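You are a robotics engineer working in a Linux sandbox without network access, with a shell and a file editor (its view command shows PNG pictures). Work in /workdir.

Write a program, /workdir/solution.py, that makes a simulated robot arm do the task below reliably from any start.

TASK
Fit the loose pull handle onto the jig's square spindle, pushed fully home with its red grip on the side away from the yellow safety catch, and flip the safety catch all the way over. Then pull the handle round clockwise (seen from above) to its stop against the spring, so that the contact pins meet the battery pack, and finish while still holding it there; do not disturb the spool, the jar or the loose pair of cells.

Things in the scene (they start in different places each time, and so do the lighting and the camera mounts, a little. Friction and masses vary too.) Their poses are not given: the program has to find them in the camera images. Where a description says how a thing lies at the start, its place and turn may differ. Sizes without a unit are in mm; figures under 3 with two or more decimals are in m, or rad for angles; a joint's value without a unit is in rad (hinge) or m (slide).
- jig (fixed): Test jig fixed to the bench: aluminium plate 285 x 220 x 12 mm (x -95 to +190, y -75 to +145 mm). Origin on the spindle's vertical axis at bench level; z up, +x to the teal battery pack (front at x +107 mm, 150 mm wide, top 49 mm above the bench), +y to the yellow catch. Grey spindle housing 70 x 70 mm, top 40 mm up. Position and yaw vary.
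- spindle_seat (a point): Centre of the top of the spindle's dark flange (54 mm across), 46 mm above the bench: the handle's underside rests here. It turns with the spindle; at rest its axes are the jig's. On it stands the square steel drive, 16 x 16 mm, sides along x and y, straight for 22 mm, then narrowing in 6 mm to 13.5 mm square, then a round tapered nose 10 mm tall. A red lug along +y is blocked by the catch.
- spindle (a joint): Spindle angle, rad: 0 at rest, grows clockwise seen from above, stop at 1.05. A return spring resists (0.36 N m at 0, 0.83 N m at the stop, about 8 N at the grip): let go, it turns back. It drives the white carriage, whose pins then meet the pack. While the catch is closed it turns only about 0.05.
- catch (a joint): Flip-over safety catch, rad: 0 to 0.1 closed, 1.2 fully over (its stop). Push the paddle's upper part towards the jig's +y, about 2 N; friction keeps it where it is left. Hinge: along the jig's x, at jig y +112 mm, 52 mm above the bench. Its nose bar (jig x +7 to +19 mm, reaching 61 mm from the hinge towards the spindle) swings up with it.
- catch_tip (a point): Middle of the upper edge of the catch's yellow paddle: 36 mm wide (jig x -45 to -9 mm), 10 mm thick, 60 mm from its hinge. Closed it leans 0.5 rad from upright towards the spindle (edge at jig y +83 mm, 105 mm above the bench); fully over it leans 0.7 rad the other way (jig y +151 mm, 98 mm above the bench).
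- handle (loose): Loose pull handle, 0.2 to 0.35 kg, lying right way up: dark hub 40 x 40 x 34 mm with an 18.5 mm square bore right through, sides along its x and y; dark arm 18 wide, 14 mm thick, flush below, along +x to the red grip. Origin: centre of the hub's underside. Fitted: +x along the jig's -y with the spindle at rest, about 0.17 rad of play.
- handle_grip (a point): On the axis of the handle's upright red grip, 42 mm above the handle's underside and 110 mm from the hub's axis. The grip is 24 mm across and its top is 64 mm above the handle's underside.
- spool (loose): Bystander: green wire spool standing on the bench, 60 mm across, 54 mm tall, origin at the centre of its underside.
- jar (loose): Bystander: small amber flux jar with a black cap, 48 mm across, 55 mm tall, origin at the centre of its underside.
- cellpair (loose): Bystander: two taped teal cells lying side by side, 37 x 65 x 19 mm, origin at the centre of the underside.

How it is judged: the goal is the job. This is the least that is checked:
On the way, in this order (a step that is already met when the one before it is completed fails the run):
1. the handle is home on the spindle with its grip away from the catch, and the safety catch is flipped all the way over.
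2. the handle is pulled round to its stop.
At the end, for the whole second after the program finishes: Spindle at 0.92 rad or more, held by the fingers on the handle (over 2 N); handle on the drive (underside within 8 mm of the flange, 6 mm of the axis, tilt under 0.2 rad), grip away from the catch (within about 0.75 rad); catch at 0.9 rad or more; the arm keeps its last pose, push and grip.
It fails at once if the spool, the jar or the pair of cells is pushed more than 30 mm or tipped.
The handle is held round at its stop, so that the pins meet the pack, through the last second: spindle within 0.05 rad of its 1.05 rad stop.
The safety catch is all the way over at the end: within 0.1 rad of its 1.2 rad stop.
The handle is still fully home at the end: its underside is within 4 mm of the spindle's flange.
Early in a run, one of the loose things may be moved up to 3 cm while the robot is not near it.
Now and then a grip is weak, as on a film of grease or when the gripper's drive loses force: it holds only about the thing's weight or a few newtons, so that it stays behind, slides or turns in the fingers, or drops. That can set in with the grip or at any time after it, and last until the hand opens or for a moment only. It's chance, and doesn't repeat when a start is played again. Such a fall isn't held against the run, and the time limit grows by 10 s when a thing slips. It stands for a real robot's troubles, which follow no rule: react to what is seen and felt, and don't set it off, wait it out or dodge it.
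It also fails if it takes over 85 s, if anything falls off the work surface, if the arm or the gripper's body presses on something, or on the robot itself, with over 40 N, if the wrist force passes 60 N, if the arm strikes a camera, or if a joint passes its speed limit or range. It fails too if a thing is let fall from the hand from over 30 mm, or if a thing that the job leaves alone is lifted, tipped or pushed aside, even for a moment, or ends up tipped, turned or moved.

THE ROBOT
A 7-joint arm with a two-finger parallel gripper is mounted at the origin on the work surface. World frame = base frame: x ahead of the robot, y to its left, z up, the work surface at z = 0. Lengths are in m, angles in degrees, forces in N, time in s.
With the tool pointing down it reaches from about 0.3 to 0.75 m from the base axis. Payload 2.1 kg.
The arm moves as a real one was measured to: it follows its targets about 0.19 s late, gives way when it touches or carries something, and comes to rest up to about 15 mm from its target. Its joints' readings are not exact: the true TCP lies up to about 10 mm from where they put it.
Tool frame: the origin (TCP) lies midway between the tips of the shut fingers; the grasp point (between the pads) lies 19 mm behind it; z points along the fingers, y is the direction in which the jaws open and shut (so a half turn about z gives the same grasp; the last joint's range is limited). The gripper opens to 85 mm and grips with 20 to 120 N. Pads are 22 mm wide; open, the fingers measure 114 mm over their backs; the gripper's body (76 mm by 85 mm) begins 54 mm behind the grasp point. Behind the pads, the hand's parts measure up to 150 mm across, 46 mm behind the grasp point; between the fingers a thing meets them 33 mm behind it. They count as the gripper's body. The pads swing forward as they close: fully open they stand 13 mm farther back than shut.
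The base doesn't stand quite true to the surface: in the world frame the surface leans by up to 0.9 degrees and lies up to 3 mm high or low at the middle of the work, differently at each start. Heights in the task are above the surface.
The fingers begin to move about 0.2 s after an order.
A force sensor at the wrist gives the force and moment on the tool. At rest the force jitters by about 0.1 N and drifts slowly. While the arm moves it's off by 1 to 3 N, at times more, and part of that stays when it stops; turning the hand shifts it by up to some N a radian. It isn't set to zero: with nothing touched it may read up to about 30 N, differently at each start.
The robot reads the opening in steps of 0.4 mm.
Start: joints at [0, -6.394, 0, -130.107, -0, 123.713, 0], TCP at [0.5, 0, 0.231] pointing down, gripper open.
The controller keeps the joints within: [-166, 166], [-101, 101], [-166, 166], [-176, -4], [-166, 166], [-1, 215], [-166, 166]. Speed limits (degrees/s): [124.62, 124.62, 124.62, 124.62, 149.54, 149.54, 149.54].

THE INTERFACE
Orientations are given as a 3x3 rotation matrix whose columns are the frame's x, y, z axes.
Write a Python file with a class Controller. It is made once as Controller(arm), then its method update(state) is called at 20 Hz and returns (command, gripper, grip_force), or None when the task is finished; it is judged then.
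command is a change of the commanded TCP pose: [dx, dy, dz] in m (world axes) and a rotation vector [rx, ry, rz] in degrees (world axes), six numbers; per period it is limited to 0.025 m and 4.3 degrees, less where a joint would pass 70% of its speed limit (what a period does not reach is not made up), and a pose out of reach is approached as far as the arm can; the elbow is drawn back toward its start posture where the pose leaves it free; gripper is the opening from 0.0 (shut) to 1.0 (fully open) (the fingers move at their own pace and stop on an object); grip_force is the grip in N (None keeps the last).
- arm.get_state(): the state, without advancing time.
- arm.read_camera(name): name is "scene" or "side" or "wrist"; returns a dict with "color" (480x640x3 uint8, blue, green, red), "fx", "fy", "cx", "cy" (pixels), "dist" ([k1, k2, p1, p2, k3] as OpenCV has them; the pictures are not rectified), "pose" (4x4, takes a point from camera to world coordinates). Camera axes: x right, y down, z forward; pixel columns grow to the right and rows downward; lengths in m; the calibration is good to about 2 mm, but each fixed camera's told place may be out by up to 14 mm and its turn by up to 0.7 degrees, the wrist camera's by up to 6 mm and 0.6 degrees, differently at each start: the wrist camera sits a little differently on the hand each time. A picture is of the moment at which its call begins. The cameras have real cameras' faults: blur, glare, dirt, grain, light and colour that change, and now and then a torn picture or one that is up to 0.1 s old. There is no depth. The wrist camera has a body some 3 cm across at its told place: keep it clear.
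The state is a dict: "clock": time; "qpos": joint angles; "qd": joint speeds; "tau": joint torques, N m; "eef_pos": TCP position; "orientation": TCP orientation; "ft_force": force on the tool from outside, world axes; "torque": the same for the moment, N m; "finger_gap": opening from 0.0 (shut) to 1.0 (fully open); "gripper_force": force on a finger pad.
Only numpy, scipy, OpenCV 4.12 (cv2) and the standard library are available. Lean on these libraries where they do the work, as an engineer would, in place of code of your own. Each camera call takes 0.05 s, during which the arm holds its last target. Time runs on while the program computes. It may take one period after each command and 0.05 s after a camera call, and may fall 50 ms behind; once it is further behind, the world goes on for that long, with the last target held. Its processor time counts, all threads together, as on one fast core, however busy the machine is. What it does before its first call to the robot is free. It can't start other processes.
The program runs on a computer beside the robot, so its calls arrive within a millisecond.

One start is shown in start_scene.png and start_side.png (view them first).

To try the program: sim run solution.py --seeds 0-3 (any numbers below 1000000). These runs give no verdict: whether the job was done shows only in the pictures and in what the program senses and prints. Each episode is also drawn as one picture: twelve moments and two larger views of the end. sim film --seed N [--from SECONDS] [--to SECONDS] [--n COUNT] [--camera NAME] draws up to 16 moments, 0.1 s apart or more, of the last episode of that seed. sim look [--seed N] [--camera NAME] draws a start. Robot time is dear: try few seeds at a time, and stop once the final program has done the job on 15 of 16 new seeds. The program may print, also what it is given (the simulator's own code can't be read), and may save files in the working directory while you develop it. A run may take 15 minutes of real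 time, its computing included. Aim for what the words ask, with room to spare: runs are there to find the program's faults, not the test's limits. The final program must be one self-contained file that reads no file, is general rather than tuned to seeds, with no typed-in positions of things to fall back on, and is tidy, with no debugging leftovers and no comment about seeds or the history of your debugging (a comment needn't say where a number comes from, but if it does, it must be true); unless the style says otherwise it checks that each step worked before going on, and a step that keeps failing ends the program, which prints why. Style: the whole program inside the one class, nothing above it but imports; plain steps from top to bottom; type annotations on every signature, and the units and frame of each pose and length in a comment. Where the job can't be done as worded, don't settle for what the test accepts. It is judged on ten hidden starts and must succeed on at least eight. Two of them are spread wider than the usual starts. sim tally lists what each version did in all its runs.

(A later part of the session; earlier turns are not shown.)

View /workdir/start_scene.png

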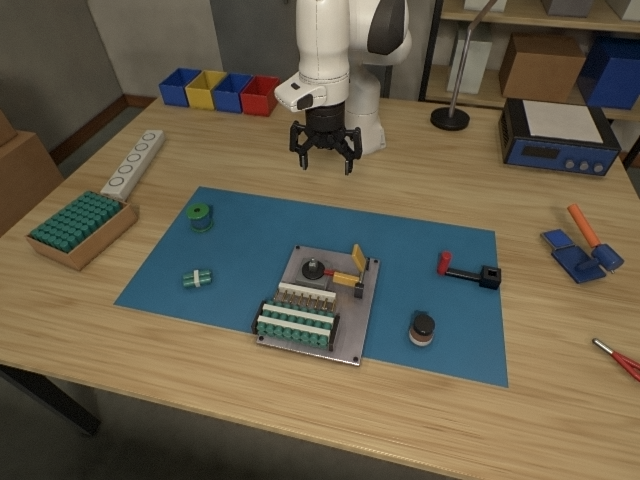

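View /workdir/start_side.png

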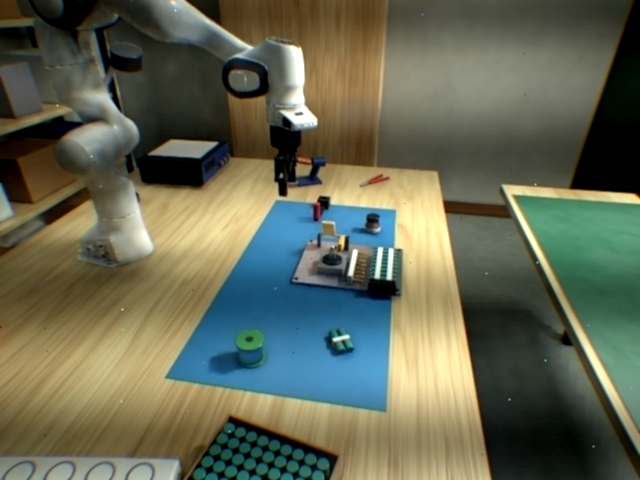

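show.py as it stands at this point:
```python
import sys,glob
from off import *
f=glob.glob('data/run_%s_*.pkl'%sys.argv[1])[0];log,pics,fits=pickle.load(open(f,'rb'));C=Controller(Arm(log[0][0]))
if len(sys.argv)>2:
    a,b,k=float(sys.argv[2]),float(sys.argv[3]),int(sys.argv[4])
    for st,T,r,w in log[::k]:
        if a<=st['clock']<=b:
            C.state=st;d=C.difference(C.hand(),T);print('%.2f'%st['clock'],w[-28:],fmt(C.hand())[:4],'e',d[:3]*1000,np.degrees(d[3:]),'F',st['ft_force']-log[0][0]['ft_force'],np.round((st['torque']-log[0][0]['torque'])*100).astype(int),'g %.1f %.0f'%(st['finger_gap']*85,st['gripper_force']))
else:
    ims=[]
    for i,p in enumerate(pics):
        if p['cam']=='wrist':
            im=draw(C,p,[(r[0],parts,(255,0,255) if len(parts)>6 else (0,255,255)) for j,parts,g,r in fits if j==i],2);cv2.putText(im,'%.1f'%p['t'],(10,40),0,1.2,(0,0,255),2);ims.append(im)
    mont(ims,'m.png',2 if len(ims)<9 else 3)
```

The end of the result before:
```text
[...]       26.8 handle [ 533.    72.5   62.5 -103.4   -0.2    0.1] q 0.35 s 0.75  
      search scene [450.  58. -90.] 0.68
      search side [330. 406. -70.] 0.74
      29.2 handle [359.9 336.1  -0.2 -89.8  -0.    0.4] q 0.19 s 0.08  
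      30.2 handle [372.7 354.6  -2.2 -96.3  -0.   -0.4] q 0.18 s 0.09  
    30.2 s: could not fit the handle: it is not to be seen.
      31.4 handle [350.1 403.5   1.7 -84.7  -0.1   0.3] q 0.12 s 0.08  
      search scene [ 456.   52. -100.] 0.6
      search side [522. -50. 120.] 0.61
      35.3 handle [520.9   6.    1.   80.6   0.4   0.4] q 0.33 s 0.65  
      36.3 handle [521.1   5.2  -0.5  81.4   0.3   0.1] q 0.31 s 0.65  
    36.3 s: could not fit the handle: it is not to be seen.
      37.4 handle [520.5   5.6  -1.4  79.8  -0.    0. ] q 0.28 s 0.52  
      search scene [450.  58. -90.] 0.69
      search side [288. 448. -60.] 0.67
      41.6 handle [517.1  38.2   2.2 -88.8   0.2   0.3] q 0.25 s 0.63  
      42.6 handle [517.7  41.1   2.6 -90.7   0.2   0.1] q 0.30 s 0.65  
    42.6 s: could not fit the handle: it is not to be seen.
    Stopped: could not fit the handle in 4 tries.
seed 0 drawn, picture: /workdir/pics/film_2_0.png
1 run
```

```bash
cd /workdir; python3 show.py 1; python3 show.py 1 7 25.5 3
```

View /workdir/m.png

```text
7.12 fit_handle/pick_handle/move [ 615.  -125.6  149.4  100.8] e [0.8 1.5 0.9] [ 0.  -0.1  0.9] F [-4.9 -3.7  0.1] [  0 -20  -4] g 44.2 0
7.47 fit_handle/pick_handle/move [ 615.1 -125.7  149.6  101. ] e [-3.4 15.7 13.9] [ 0.  -0.   1.8] F [-4.8 -3.4  0.2] [  5 -20  -5] g 44.2 0
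7.62 fit_handle/pick_handle/move [ 614.6 -131.2  146.   100.5] e [-12.1  37.4  34.6] [-0.   0.2  2.7] F [-4.9 -2.6  0.5] [ 13 -20  -5] g 44.2 0
7.77 fit_handle/pick_handle/move [ 615.  -149.4  133.    99.2] e [-17.5  38.4  38.8] [-0.2  0.9  2.4] F [-5.5 -2.6  1. ] [  8 -20  -6] g 44.2 0
7.92 fit_handle/pick_handle/move [ 620.1 -174.4  111.3   97.9] e [-13.8  18.2  22.6] [-0.5  1.1  1.3] F [-5.1 -2.3  0.9] [ -5 -24  -6] g 44.2 0
8.07 fit_handle/pick_handle/move [ 626.1 -191.3   91.7   97.1] e [-7.9  1.3 13.8] [-0.5  1.2  0.5] F [-5.1 -3.8 -0.6] [-12 -26  -5] g 44.2 0
8.22 fit_handle/pick_handle/move [ 632.  -195.3   80.3   97. ] e [-1.9 -2.7 22.4] [-0.5  0.9  0.3] F [-5.  -3.4  0.5] [ -2 -25  -6] g 44.2 0
8.37 fit_handle/pick_handle/move [ 635.5 -195.8   68.6   97. ] e [ 1.5 -3.2 30.9] [-0.5  0.4  0.3] F [-5.  -4.4  0.3] [  0 -24  -5] g 44.2 0
8.52 fit_handle/pick_handle/move [ 636.9 -195.5   51.6   97. ] e [ 2.9 -2.9 24.6] [-0.4  0.2  0.3] F [-5.1 -2.9  0.1] [  1 -22  -4] g 44.2 0
8.67 fit_handle/pick_handle/move [ 636.8 -194.6   34.2   97. ] e [ 2.8 -2.   8.4] [-0.3  0.2  0.3] F [-4.7 -4.2 -1.1] [  0 -20  -4] g 44.2 0
8.82 fit_handle/pick_handle/move [ 636.4 -193.7   24.7   96.9] e [ 2.4 -1.1 -1.2] [-0.1  0.2  0.2] F [-4.9 -3.2 -1.2] [ -1 -19  -6] g 44.2 0
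8.97 fit_handle/pick_handle/move [ 636.9 -193.3   23.7   96.7] e [ 2.9 -0.7 -2.1] [0.  0.  0.1] F [-5.  -3.8  0.3] [ -1 -20  -6] g 44.2 0
9.12 fit_handle/pick_handle/move [ 637.4 -192.9   23.8   96.6] e [ 3.5 -0.3 -2. ] [ 0.1 -0.1 -0. ] F [-4.9 -3.8  0.1] [ -2 -18  -6] g 44.2 0
9.27 fit_handle/pick_handle/move [ 637.7 -192.6   23.9   96.6] e [ 3.7  0.  -2. ] [ 0.1 -0.1 -0.1] F [-4.6 -3.6  0.2] [ -1 -18  -5] g 44.2 0
9.42 fit_handle/pick_handle/move [ 637.7 -192.5   23.9   96.5] e [ 3.7  0.1 -2. ] [ 0.2 -0.1 -0.1] F [-4.7 -3.5  0.1] [ -2 -19  -6] g 44.2 0
9.57 fit_handle/pick_handle/move [ 637.6 -192.8   23.8   96.5] e [ 3.6 -0.2 -2. ] [ 0.1 -0.1 -0.1] F [-4.7 -3.6  0.3] [ -2 -19  -6] g 44.2 0
9.72 fit_handle/pick_handle/move [ 637.5 -193.1   23.8   96.5] e [ 3.5 -0.5 -2.1] [ 0.1 -0.1 -0.1] F [-4.9 -3.7 -0. ] [ -3 -18  -5] g 44.2 0
9.87 fit_handle/pick_handle/move [ 637.4 -193.4   23.9   96.6] e [ 3.4 -0.8 -2. ] [ 0.  -0.1 -0.1] F [-4.8 -3.7 -0.1] [ -2 -18  -6] g 44.2 0
10.02 fit_handle/pick_handle/move [ 637.6 -193.6   24.4   96.6] e [ 3.6 -1.  -1.4] [-0.  -0.1 -0. ] F [-5.1 -3.6  0. ] [ -3 -19  -4] g 44.2 0
10.17 fit_handle/pick_handle/push [ 637.5 -193.7   25.1   96.6] e [ 3.6 -1.1  0.3] [-0.  -0.1 -0. ] F [-4.9 -3.4  0.2] [ -2 -20  -4] g 44.2 0
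10.32 fit_handle/pick_handle/push [ 636.5 -193.4   25.4   96.6] e [ 2.5 -0.8  3.6] [-0.  -0.1  0. ] F [-4.7 -3.9  0.2] [ -1 -21  -5] g 44.2 0
10.47 fit_handle/pick_handle/push [ 634.8 -192.8   24.1   96.6] e [ 0.9 -0.2  5.3] [0. 0. 0.] F [-4.3 -3.1  0.2] [ -1 -19  -6] g 44.2 0
10.62 fit_handle/pick_handle/push [ 633.1 -192.3   22.    96.7] e [-0.8  0.3  6.1] [0.  0.1 0. ] F [-4.6 -3.7  0.2] [  0 -21  -5] g 44.2 0
10.77 fit_handle/pick_handle/push [ 631.9 -192.    20.1   96.7] e [-2.1  0.6  7.3] [0.  0.1 0. ] F [-5.  -3.5  0.4] [  0 -19  -5] g 44.2 0
10.92 fit_handle/pick_handle/push [ 631.1 -191.8   18.9   96.6] e [-2.9  0.8  9. ] [0.  0.1 0. ] F [-4.5 -3.5  0.1] [ -1 -19  -5] g 44.2 0
11.07 fit_handle/pick_handle/push [ 630.6 -191.7   18.    96.6] e [-3.4  0.9 11.1] [-0.  0. -0.] F [-4.6 -3.3 -0. ] [ -1 -19  -4] g 44.2 0
11.22 fit_handle/pick_handle/push [ 630.6 -191.7   16.6   96.6] e [-3.4  0.9 12.8] [-0.  0. -0.] F [-5.2 -3.2 -0.5] [ -2 -19  -6] g 44.2 0
11.37 fit_handle/pick_handle/push [ 630.4 -191.6   13.8   96.6] e [-3.6  1.1 13. ] [ 0.  0. -0.] F [-5.1 -3.6  0.1] [ -1 -19  -5] g 44.2 0
11.52 fit_handle/pick_handle/push [ 630.  -191.4   10.4   96.6] e [-3.9  1.2 12.5] [ 0.  0. -0.] F [-4.8 -3.5 -0.2] [ -1 -20  -6] g 44.2 0
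11.67 fit_handle/pick_handle/move [ 629.7 -191.3    7.1   96.6] e [-4.3  1.3 -1.2] [ 0.  0. -0.] F [-4.8 -3.8  0.3] [ -1 -20  -5] g 44.2 0
11.82 fit_handle/pick_handle/move [ 630.6 -191.6    6.7   96.6] e [ -3.4   1.  -30.5] [-0.  -0.1  0. ] F [-5.1 -3.7 -0.1] [  0 -17  -6] g 44.2 0
11.97 fit_handle/pick_handle/move [ 634.5 -192.8    9.8   96.6] e [  0.6  -0.2 -27.4] [-0.1 -0.5 -0. ] F [-4.4 -3.5 -0. ] [  0 -21  -5] g 44.2 0
12.12 fit_handle/pick_handle/move [ 635.9 -193.2   10.9   96.6] e [  1.9  -0.6 -26.3] [-0.2 -0.7 -0. ] F [-4.4 -3.5 -0.1] [ -1 -17  -4] g 44.2 0
12.27 fit_handle/pick_handle/move [ 636.  -193.3   11.    96.6] e [  2.1  -0.7 -26.2] [-0.2 -0.7 -0. ] F [-4.8 -3.8 -0.1] [  1 -17  -4] g 44.2 0
12.42 fit_handle/pick_handle/move [ 636.1 -193.3   11.1   96.6] e [  2.2  -0.7 -26.1] [-0.2 -0.7 -0. ] F [-4.9 -3.4 -0.3] [  0 -18  -4] g 44.2 0
12.57 fit_handle/pick_handle/move [ 635.8 -193.2   11.2   96.6] e [  1.9  -0.6 -26. ] [-0.2 -0.6 -0. ] F [-4.7 -3.1 -0.2] [  0 -17  -4] g 44.2 0
12.72 fit_handle/pick_handle/move [ 635.2 -193.1   11.4   96.6] e [  1.3  -0.5 -25.8] [-0.1 -0.4 -0. ] F [-4.8 -3.4 -0.3] [  0 -19  -5] g 44.2 0
12.87 andle/pick_handle/close/wait [ 634.8 -192.9   11.7   96.6] e [  0.8  -0.3 -25.5] [-0.1 -0.2 -0. ] F [-4.6 -3.5  0. ] [  0 -19  -5] g 44.2 0
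13.02 andle/pick_handle/close/wait [ 634.5 -192.8   11.9   96.6] e [  0.5  -0.2 -25.3] [-0.  -0.1 -0. ] F [-4.3 -3.5  0.1] [ -1 -20  -6] g 44.2 0
13.17 andle/pick_handle/close/wait [ 634.4 -192.8   11.9   96.6] e [  0.5  -0.2 -25.3] [-0. -0.  0.] F [-4.5 -3.3  0.1] [ -1 -21  -5] g 30.7 0
13.32 andle/pick_handle/close/wait [ 634.7 -192.8   12.6   96.6] e [  0.7  -0.2 -24.6] [-0. -0. -0.] F [-3.8 -4.  -2. ] [ -2 -32  -5] g 15.0 91
13.47 fit_handle/pick_handle/move [ 634.5 -192.7   12.4   96.6] e [  0.6  -0.1 -24.8] [-0.  0.  0.] F [-4.6 -3.4 -0.9] [ -2 -25  -4] g 15.0 92
13.62 fit_handle/pick_handle/move [ 634.6 -192.7   12.4   96.6] e [  0.6  -0.1 -24.8] [-0.  0.  0.] F [-4.6 -3.5 -1.1] [ -2 -25  -5] g 15.0 92
13.77 fit_handle/pick_handle/move [ 634.4 -192.7   13.    96.6] e [  0.5  -0.1 -24.2] [0.  0.1 0. ] F [-4.9 -3.5 -2.7] [  4 -20  -5] g 15.0 91
13.92 fit_handle/pick_handle/move [ 634.7 -192.8   16.2   96.6] e [  0.8  -0.2 -21. ] [ 0.1  0.3 -0. ] F [-5.3 -3.7 -3.4] [  4 -20  -6] g 15.0 91
14.07 fit_handle/pick_handle/move [ 635.6 -193.2   23.8   96.6] e [  1.7  -0.6 -13.4] [ 0.1  0.2 -0. ] F [-4.7 -2.8 -2.6] [  5 -23  -5] g 15.0 91
14.22 fit_handle/pick_handle/move [ 636.7 -193.5   32.6   96.6] e [ 2.7 -0.9 -4.6] [ 0.   0.1 -0. ] F [-4.5 -3.6 -2.7] [  5 -20  -5] g 15.0 91
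14.37 fit_handle/pick_handle/move [ 637.5 -193.6   38.7   96.6] e [ 3.5 -1.   1.5] [-0. -0. -0.] F [-4.9 -3.4 -2.5] [  4 -20  -4] g 15.0 91
14.52 fit_handle/pick_handle/move [ 637.7 -193.6   40.8   96.6] e [ 3.8 -1.   3.6] [-0.  -0.1 -0. ] F [-4.8 -3.5 -2.6] [  3 -20  -5] g 15.0 91
14.67 fit_handle/pick_handle/move [ 637.4 -193.5   40.5   96.6] e [ 3.4 -0.9  3.3] [-0. -0.  0.] F [-4.6 -3.7 -2.7] [  3 -21  -5] g 15.0 91
14.82 fit_handle/pick_handle/move [ 636.1 -193.2   39.4   96.6] e [ 2.2 -0.6  2.2] [0.  0.1 0. ] F [-4.8 -3.4 -2.7] [  4 -22  -6] g 15.0 91
14.97 fit_handle/pick_handle/move [ 634.5 -192.8   38.    96.6] e [ 0.5 -0.2  0.8] [0.1 0.3 0. ] F [-4.8 -3.5 -2.6] [  5 -21  -4] g 15.0 91
15.12 dle/place_handle/travel/move [ 633.3 -192.4   37.    96.7] e [-0.7  0.2 -2.3] [0.1 0.4 0. ] F [-4.8 -3.5 -2.8] [  5 -21  -5] g 15.0 91
15.42 dle/place_handle/travel/move [ 632.7 -192.2   36.6   96.6] e [ -1.2   0.4 -21. ] [0.2 0.5 0. ] F [-5.2 -3.7 -3. ] [  4 -20  -5] g 15.0 91
15.57 dle/place_handle/travel/move [ 634.9 -193.    42.4   96.6] e [  0.9  -0.4 -49.9] [0.  0.1 0. ] F [-4.2 -3.9 -4.2] [  3 -24  -5] g 15.0 91
15.72 dle/place_handle/travel/move [ 636.  -193.8   63.4   96.6] e [  2.   -1.2 -59.5] [-0.1 -0.2  0. ] F [-4.  -3.5 -3.6] [  5 -22  -5] g 15.0 91
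15.87 dle/place_handle/travel/move [ 634.8 -193.9   99.4   96.6] e [  0.9  -1.2 -35.8] [-0.2 -0.2 -0. ] F [-3.8 -2.7 -3.3] [  6 -20  -6] g 15.0 91
16.02 dle/place_handle/travel/move [ 632.8 -193.   131.9   96.5] e [ 1.2 -3.5 -3.3] [-0.3 -0.4  3.7] F [-5.3 -4.  -1.1] [  4 -15  -5] g 15.0 91
16.17 dle/place_handle/travel/move [ 631.4 -191.3  145.2   95.7] e [ 5.9 -9.8 10. ] [-0.1 -0.5 12.5] F [-4.9 -3.8 -1.5] [  5 -15  -2] g 15.0 91
16.32 dle/place_handle/travel/move [ 628.8 -187.8  142.1   90.1] e [ 10.4 -15.8   6.9] [ 0.2 -0.2 18.4] F [-4.2 -3.5 -2.4] [ -5 -19  -5] g 15.0 91
16.47 dle/place_handle/travel/move [ 622.4 -178.9  134.5   80.4] e [ 11.2 -16.4  -0.7] [ 0.5  0.8 20.2] F [-5.1 -2.7 -2.7] [ -4 -21  -5] g 15.0 91
16.62 dle/place_handle/travel/move [ 617.3 -168.   130.1   69.4] e [ 13.3 -15.   -5.1] [ 0.4  1.  20.7] F [-4.2 -2.2 -3.8] [ -1 -24  -6] g 15.0 91
16.77 dle/place_handle/travel/move [ 612.  -157.9  130.4   57.7] e [ 15.1 -14.4  -4.8] [ 0.   0.8 20.6] F [-4.1 -1.  -2.8] [  0 -22  -6] g 15.0 91
16.92 dle/place_handle/travel/move [ 604.8 -149.1  133.1   45.7] e [ 15.2 -15.1  -2.1] [-0.4  0.5 20.1] F [-2.8 -0.6 -3.5] [  2 -19  -5] g 15.0 91
17.07 dle/place_handle/travel/move [ 596.3 -140.6  135.9   33.7] e [ 13.9 -16.    0.7] [-0.7  0.3 19.7] F [-2.2 -1.4 -2.7] [  2 -14  -3] g 15.0 91
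17.22 dle/place_handle/travel/move [ 587.4 -131.4  137.3   21.8] e [ 12.2 -16.4   2.1] [-0.9  0.2 19.3] F [-1.4 -0.3 -3.4] [ 3 -9 -2] g 15.0 91
17.37 dle/place_handle/travel/move [ 579.  -121.6  137.2   10.1] e [ 10.9 -16.1   2. ] [-0.9  0.2 19.1] F [-0.7 -0.  -3.5] [ 4 -8 -2] g 15.0 91
17.52 dle/place_handle/travel/move [ 571.2 -111.7  136.4   -1.5] e [ 10.3 -15.7   1.2] [-0.8  0.2 19. ] F [ 0.4  1.4 -4.3] [ 5 -6  1] g 15.0 91
17.67 dle/place_handle/travel/move [ 564.1 -101.9  135.5  -13. ] e [ 10.4 -15.3   0.3] [-0.7  0.3 19. ] F [ 0.   0.6 -3.1] [ 5 -4  3] g 15.0 91
17.82 dle/place_handle/travel/move [557.3 -92.1 135.  -24.6] e [ 10.8 -15.1  -0.2] [-0.6  0.3 19. ] F [ 1.8 -1.1 -2.9] [ 7 -5  5] g 15.0 91
17.97 dle/place_handle/travel/move [550.6 -82.3 134.8 -36.1] e [ 11.3 -14.8  -0.4] [-0.5  0.3 19. ] F [ 2.   0.  -2.1] [ 7 -5  7] g 15.0 91
18.12 dle/place_handle/travel/move [543.7 -72.4 134.8 -47.7] e [ 11.6 -14.4  -0.4] [-0.3  0.2 18.9] F [ 2.7 -1.4 -3.3] [ 8 -4  8] g 15.0 91
18.27 dle/place_handle/travel/move [536.5 -62.7 134.9 -59.3] e [ 11.6 -14.2  -0.3] [-0.1  0.3 18.9] F [ 2.9 -2.8 -3.5] [ 9 -4 10] g 15.0 91
18.42 dle/place_handle/travel/move [529.1 -53.2 135.  -70.9] e [ 11.3 -14.2  -0.2] [ 0.   0.3 18.8] F [ 2.3 -2.8 -2.2] [10 -4 10] g 15.0 91
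18.57 dle/place_handle/travel/move [521.6 -44.2 135.  -82.4] e [ 10.6 -14.2  -0.2] [ 0.1  0.4 18.1] F [ 2.6 -3.5 -2.3] [11 -5 12] g 15.0 91
18.72 dle/place_handle/travel/move [514.2 -35.3 135.  -93.6] e [  6.8 -10.   -0.2] [-0.1  0.6 12.7] F [ 3.3 -4.5 -2.8] [16 -3 11] g 15.0 91
18.87 t_handle/place_handle/travel [ 508.2  -27.5  135.3 -101.9] e [ 1.1 -2.7  0.1] [-0.3  0.6  5. ] F [ 2.4 -4.  -3.5] [24 -5 11] g 15.0 91
19.02 t_handle/place_handle/travel [ 505.2  -24.1  135.8 -105.7] e [-1.8  0.7  0.6] [-0.3  0.5  1.2] F [ 2.6 -5.7 -3.2] [23 -5 12] g 15.0 91
19.17 dle/place_handle/travel/wait [ 504.7  -23.9  136.1 -107. ] e [-2.3  0.9  0.9] [-0.3  0.2 -0.1] F [ 2.9 -5.7 -2.8] [16 -6 12] g 15.0 91
19.32 fit_handle/place_handle/move [ 505.   -24.   136.  -107.5] e [-2.3  0.   1.4] [-0.3  0.1 -0.6] F [ 2.7 -5.6 -3.2] [19 -6 14] g 15.0 91
19.67 fit_handle/place_handle/move [ 505.1  -24.   135.9 -107.7] e [-3.9 -7.2  6.3] [-0.2  0.2 -0.8] F [ 2.5 -5.5 -3.1] [15 -4 13] g 15.0 91
19.82 fit_handle/place_handle/move [ 505.7  -21.4  135.2 -107.4] e [ -6.6 -18.1  15.2] [-0.1  0.3 -0.8] F [ 2.5 -6.6 -2.5] [10 -3 12] g 15.0 91
19.97 fit_handle/place_handle/move [ 506.6  -12.6  132.2 -107.1] e [ -9.1 -22.8  21.8] [-0.   0.1 -0.6] F [ 2.6 -6.7 -2.1] [12  2 14] g 15.0 91
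20.12 fit_handle/place_handle/move [ 508.5    0.3  124.3 -106.7] e [ -8.9 -17.   18.9] [ 0.  -0.1 -0.4] F [ 2.9 -5.9 -2.6] [21  4 14] g 15.0 91
20.27 fit_handle/place_handle/move [ 510.2   11.6  113.3 -106.5] e [-7.4 -6.5  8.5] [ 0.1 -0.1 -0.1] F [ 3.  -5.7 -3. ] [25 -1 13] g 15.0 91
20.42 fit_handle/place_handle/move [ 510.3   16.7  104.6 -106.3] e [-7.4 -1.4 -0.2] [0.1 0.  0. ] F [ 2.9 -5.  -3.4] [24  0 14] g 15.0 91
20.57 fit_handle/place_handle/move [ 511.1   17.   101.5 -106.3] e [-6.6 -1.1 -3.3] [0.  0.2 0. ] F [ 2.7 -5.4 -3.3] [20  4 14] g 15.0 91
20.72 fit_handle/place_handle/move [ 514.2   17.1  102.4 -106.4] e [-3.4 -1.  -2.4] [ 0.  -0.1 -0. ] F [ 2.7 -5.6 -3.3] [19  0 14] g 15.0 91
20.87 fit_handle/place_handle/move [ 517.4   17.3  104.1 -106.4] e [-0.2 -0.8 -0.8] [ 0.  -0.3 -0. ] F [ 2.8 -5.6 -2.9] [18  1 15] g 15.0 91
21.02 fit_handle/place_handle/move [ 519.4   17.9  104.9 -106.4] e [ 1.7 -0.2  0.1] [ 0.1 -0.5 -0. ] F [ 2.6 -5.4 -2.7] [19  2 14] g 15.0 91
21.17 fit_handle/place_handle/move [ 520.    18.4  104.9 -106.3] e [2.3 0.3 0. ] [ 0.1 -0.5 -0. ] F [ 2.8 -5.5 -2.8] [19  4 14] g 15.0 91
21.32 fit_handle/place_handle/move [ 519.9   18.8  104.5 -106.3] e [ 2.3  0.7 -0.3] [ 0.1 -0.5  0. ] F [ 2.5 -5.2 -3.2] [19  5 14] g 15.0 91
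21.47 fit_handle/place_handle/move [ 519.8   19.   104.3 -106.3] e [ 2.2  0.9 -0.5] [ 0.1 -0.4  0. ] F [ 2.5 -5.5 -3. ] [20  4 14] g 15.0 91
21.62 fit_handle/place_handle/move [ 519.8   19.   104.3 -106.3] e [ 2.2  0.9 -0.6] [ 0.1 -0.4  0. ] F [ 2.7 -5.3 -2.8] [18  3 14] g 15.0 91
21.77 fit_handle/place_handle/push [ 519.8   19.   104.2 -106.3] e [2.1 0.9 0.9] [ 0.1 -0.4  0. ] F [ 2.9 -5.1 -2.6] [19  2 14] g 15.0 91
21.92 fit_handle/place_handle/push [ 519.4   19.   104.  -106.3] e [1.7 0.9 5.2] [ 0.1 -0.4  0. ] F [ 2.6 -5.4 -2.3] [20  3 14] g 15.0 91
22.07 fit_handle/place_handle/push [ 518.6   18.9  102.2 -106.3] e [0.9 0.8 7.9] [ 0.  -0.2  0. ] F [ 3.  -5.5 -2.1] [19  1 13] g 15.0 91
22.22 fit_handle/place_handle/push [ 516.8   18.8   98.2 -106.4] e [-0.9  0.7  8.4] [ 0.   0.3 -0. ] F [ 2.9 -5.6 -2.9] [19 -1 13] g 15.0 91
22.37 fit_handle/place_handle/push [ 514.7   18.6   93.7 -106.4] e [-3.   0.5  8.4] [-0.   0.8 -0. ] F [ 2.7 -4.6 -2.9] [20 -4 13] g 15.0 91
22.52 fit_handle/place_handle/push [ 514.    18.5   89.7 -106.4] e [-3.8  0.3  8.9] [-0.1  1.  -0. ] F [ 2.9 -4.9 -2.5] [ 18 -12  13] g 15.0 91
22.67 fit_handle/place_handle/push [ 515.3   18.3   85.9 -106.4] e [-2.5  0.1  9.6] [-0.1  0.8 -0.1] F [ 2.6 -5.7 -2.8] [19 -4 13] g 15.0 92
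22.82 fit_handle/place_handle/push [ 517.3   18.5   82.2 -106.4] e [-0.5  0.3 10.4] [-0.1  0.5 -0. ] F [ 3.2 -4.7 -2.9] [21 -3 14] g 15.0 91
22.97 fit_handle/place_handle/push [ 518.6   18.9   77.9 -106.4] e [ 0.8  0.7 10.6] [-0.1  0.2 -0. ] F [ 2.2 -5.6 -3. ] [20 -3 13] g 15.0 91
23.12 fit_handle/place_handle/push [ 519.1   18.8   73.  -106.4] e [ 1.3  0.6 10.2] [-0.1  0.2 -0. ] F [ 2.3 -5.1 -2.6] [25 10 15] g 15.0 92
23.27 fit_handle/place_handle/push [ 519.1   18.9   68.2 -106.3] e [1.2 0.7 9.9] [-0.1  0.2  0. ] F [ 2.1 -5.  -2.7] [34 11 14] g 15.0 92
23.42 fit_handle/place_handle/push [ 519.1   19.    63.7 -106.3] e [1.2 0.7 9.9] [-0.1  0.1  0. ] F [ 2.2 -4.7 -2.6] [35 11 16] g 15.0 92
23.57 fit_handle/place_handle/push [ 519.1   19.    59.3 -106.3] e [ 1.2  0.8 10. ] [-0.1  0.1  0. ] F [ 2.8 -4.9 -2.6] [38 12 15] g 15.0 92
23.72 fit_handle/place_handle/push [ 519.4   19.    58.2 -106.3] e [ 1.5  0.8 13.4] [-0.1 -0.   0. ] F [-1.7 -5.3  5.7] [ 38 107  29] g 15.0 93
23.87 dle/place_handle/let_go/wait [ 519.4   19.    58.1 -106.3] e [ 1.4  0.8 16.2] [-0.1 -0.1  0. ] F [-2.3 -5.2  8. ] [ 46 123  28] g 15.0 93
24.02 dle/place_handle/let_go/wait [ 519.4   19.    57.9 -106.3] e [ 1.4  0.8 16.1] [-0.1 -0.1  0. ] F [-3.4 -5.3 10.4] [ 46 151  32] g 15.0 93
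24.17 dle/place_handle/let_go/wait [ 520.5   18.9   56.4 -106.3] e [ 2.5  0.7 14.6] [-0.1 -0.4  0. ] F [ 2.6 -5.4  0.7] [26 -1 14] g 28.1 0
24.32 dle/place_handle/let_go/wait [ 521.2   17.9   51.1 -106.4] e [ 3.3 -0.4  9.3] [-0.1 -0.5 -0.1] F [ 2.6 -5.7  0.1] [23  2 13] g 40.0 0
24.47 ndle/seat_handle/travel/move [ 520.9   17.4   48.4 -106.5] e [ 3.  -0.8 -1.2] [-0.1 -0.5 -0.1] F [ 2.6 -5.8  0.1] [24  2 14] g 40.0 0
24.62 ndle/seat_handle/travel/move [ 520.9   17.5   48.3 -106.5] e [  3.   -0.7 -32.2] [-0.1 -0.5 -0.1] F [ 2.8 -5.3  0.1] [25 -2 14] g 40.0 0
24.77 ndle/seat_handle/travel/move [ 522.9   18.1   54.7 -106.4] e [  5.   -0.1 -69.6] [-0.  -0.8 -0.1] F [ 1.8 -5.9 -2. ] [25  4 15] g 40.0 0
24.92 ndle/seat_handle/travel/move [ 525.4   19.2   83.  -106.4] e [  7.4   0.9 -64.4] [ 0.  -0.6 -0.1] F [ 3.2 -5.3 -1.6] [26  1 13] g 40.0 0
25.07 ndle/seat_handle/travel/move [ 527.1   19.9  124.8 -106.4] e [ 13.2  17.1 -31.8] [ 0.1 -1.   0.1] F [ 4.1 -5.3  0.8] [23 -4 14] g 40.0 0
25.22 ndle/seat_handle/travel/move [ 522.8   16.8  153.6 -106.8] e [ 16.9  45.  -16.2] [ 0.  -1.7 -0. ] F [ 3.6 -4.5  1.8] [46 -1 14] g 40.0 0
25.37 it_handle/seat_handle/travel [ 514.2   -7.   169.5 -107.5] e [ 8.3 21.2 -0.4] [ 0.  -0.8 -0.8] F [ 2.1 -6.1  1.6] [18  3 13] g 40.0 0
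```

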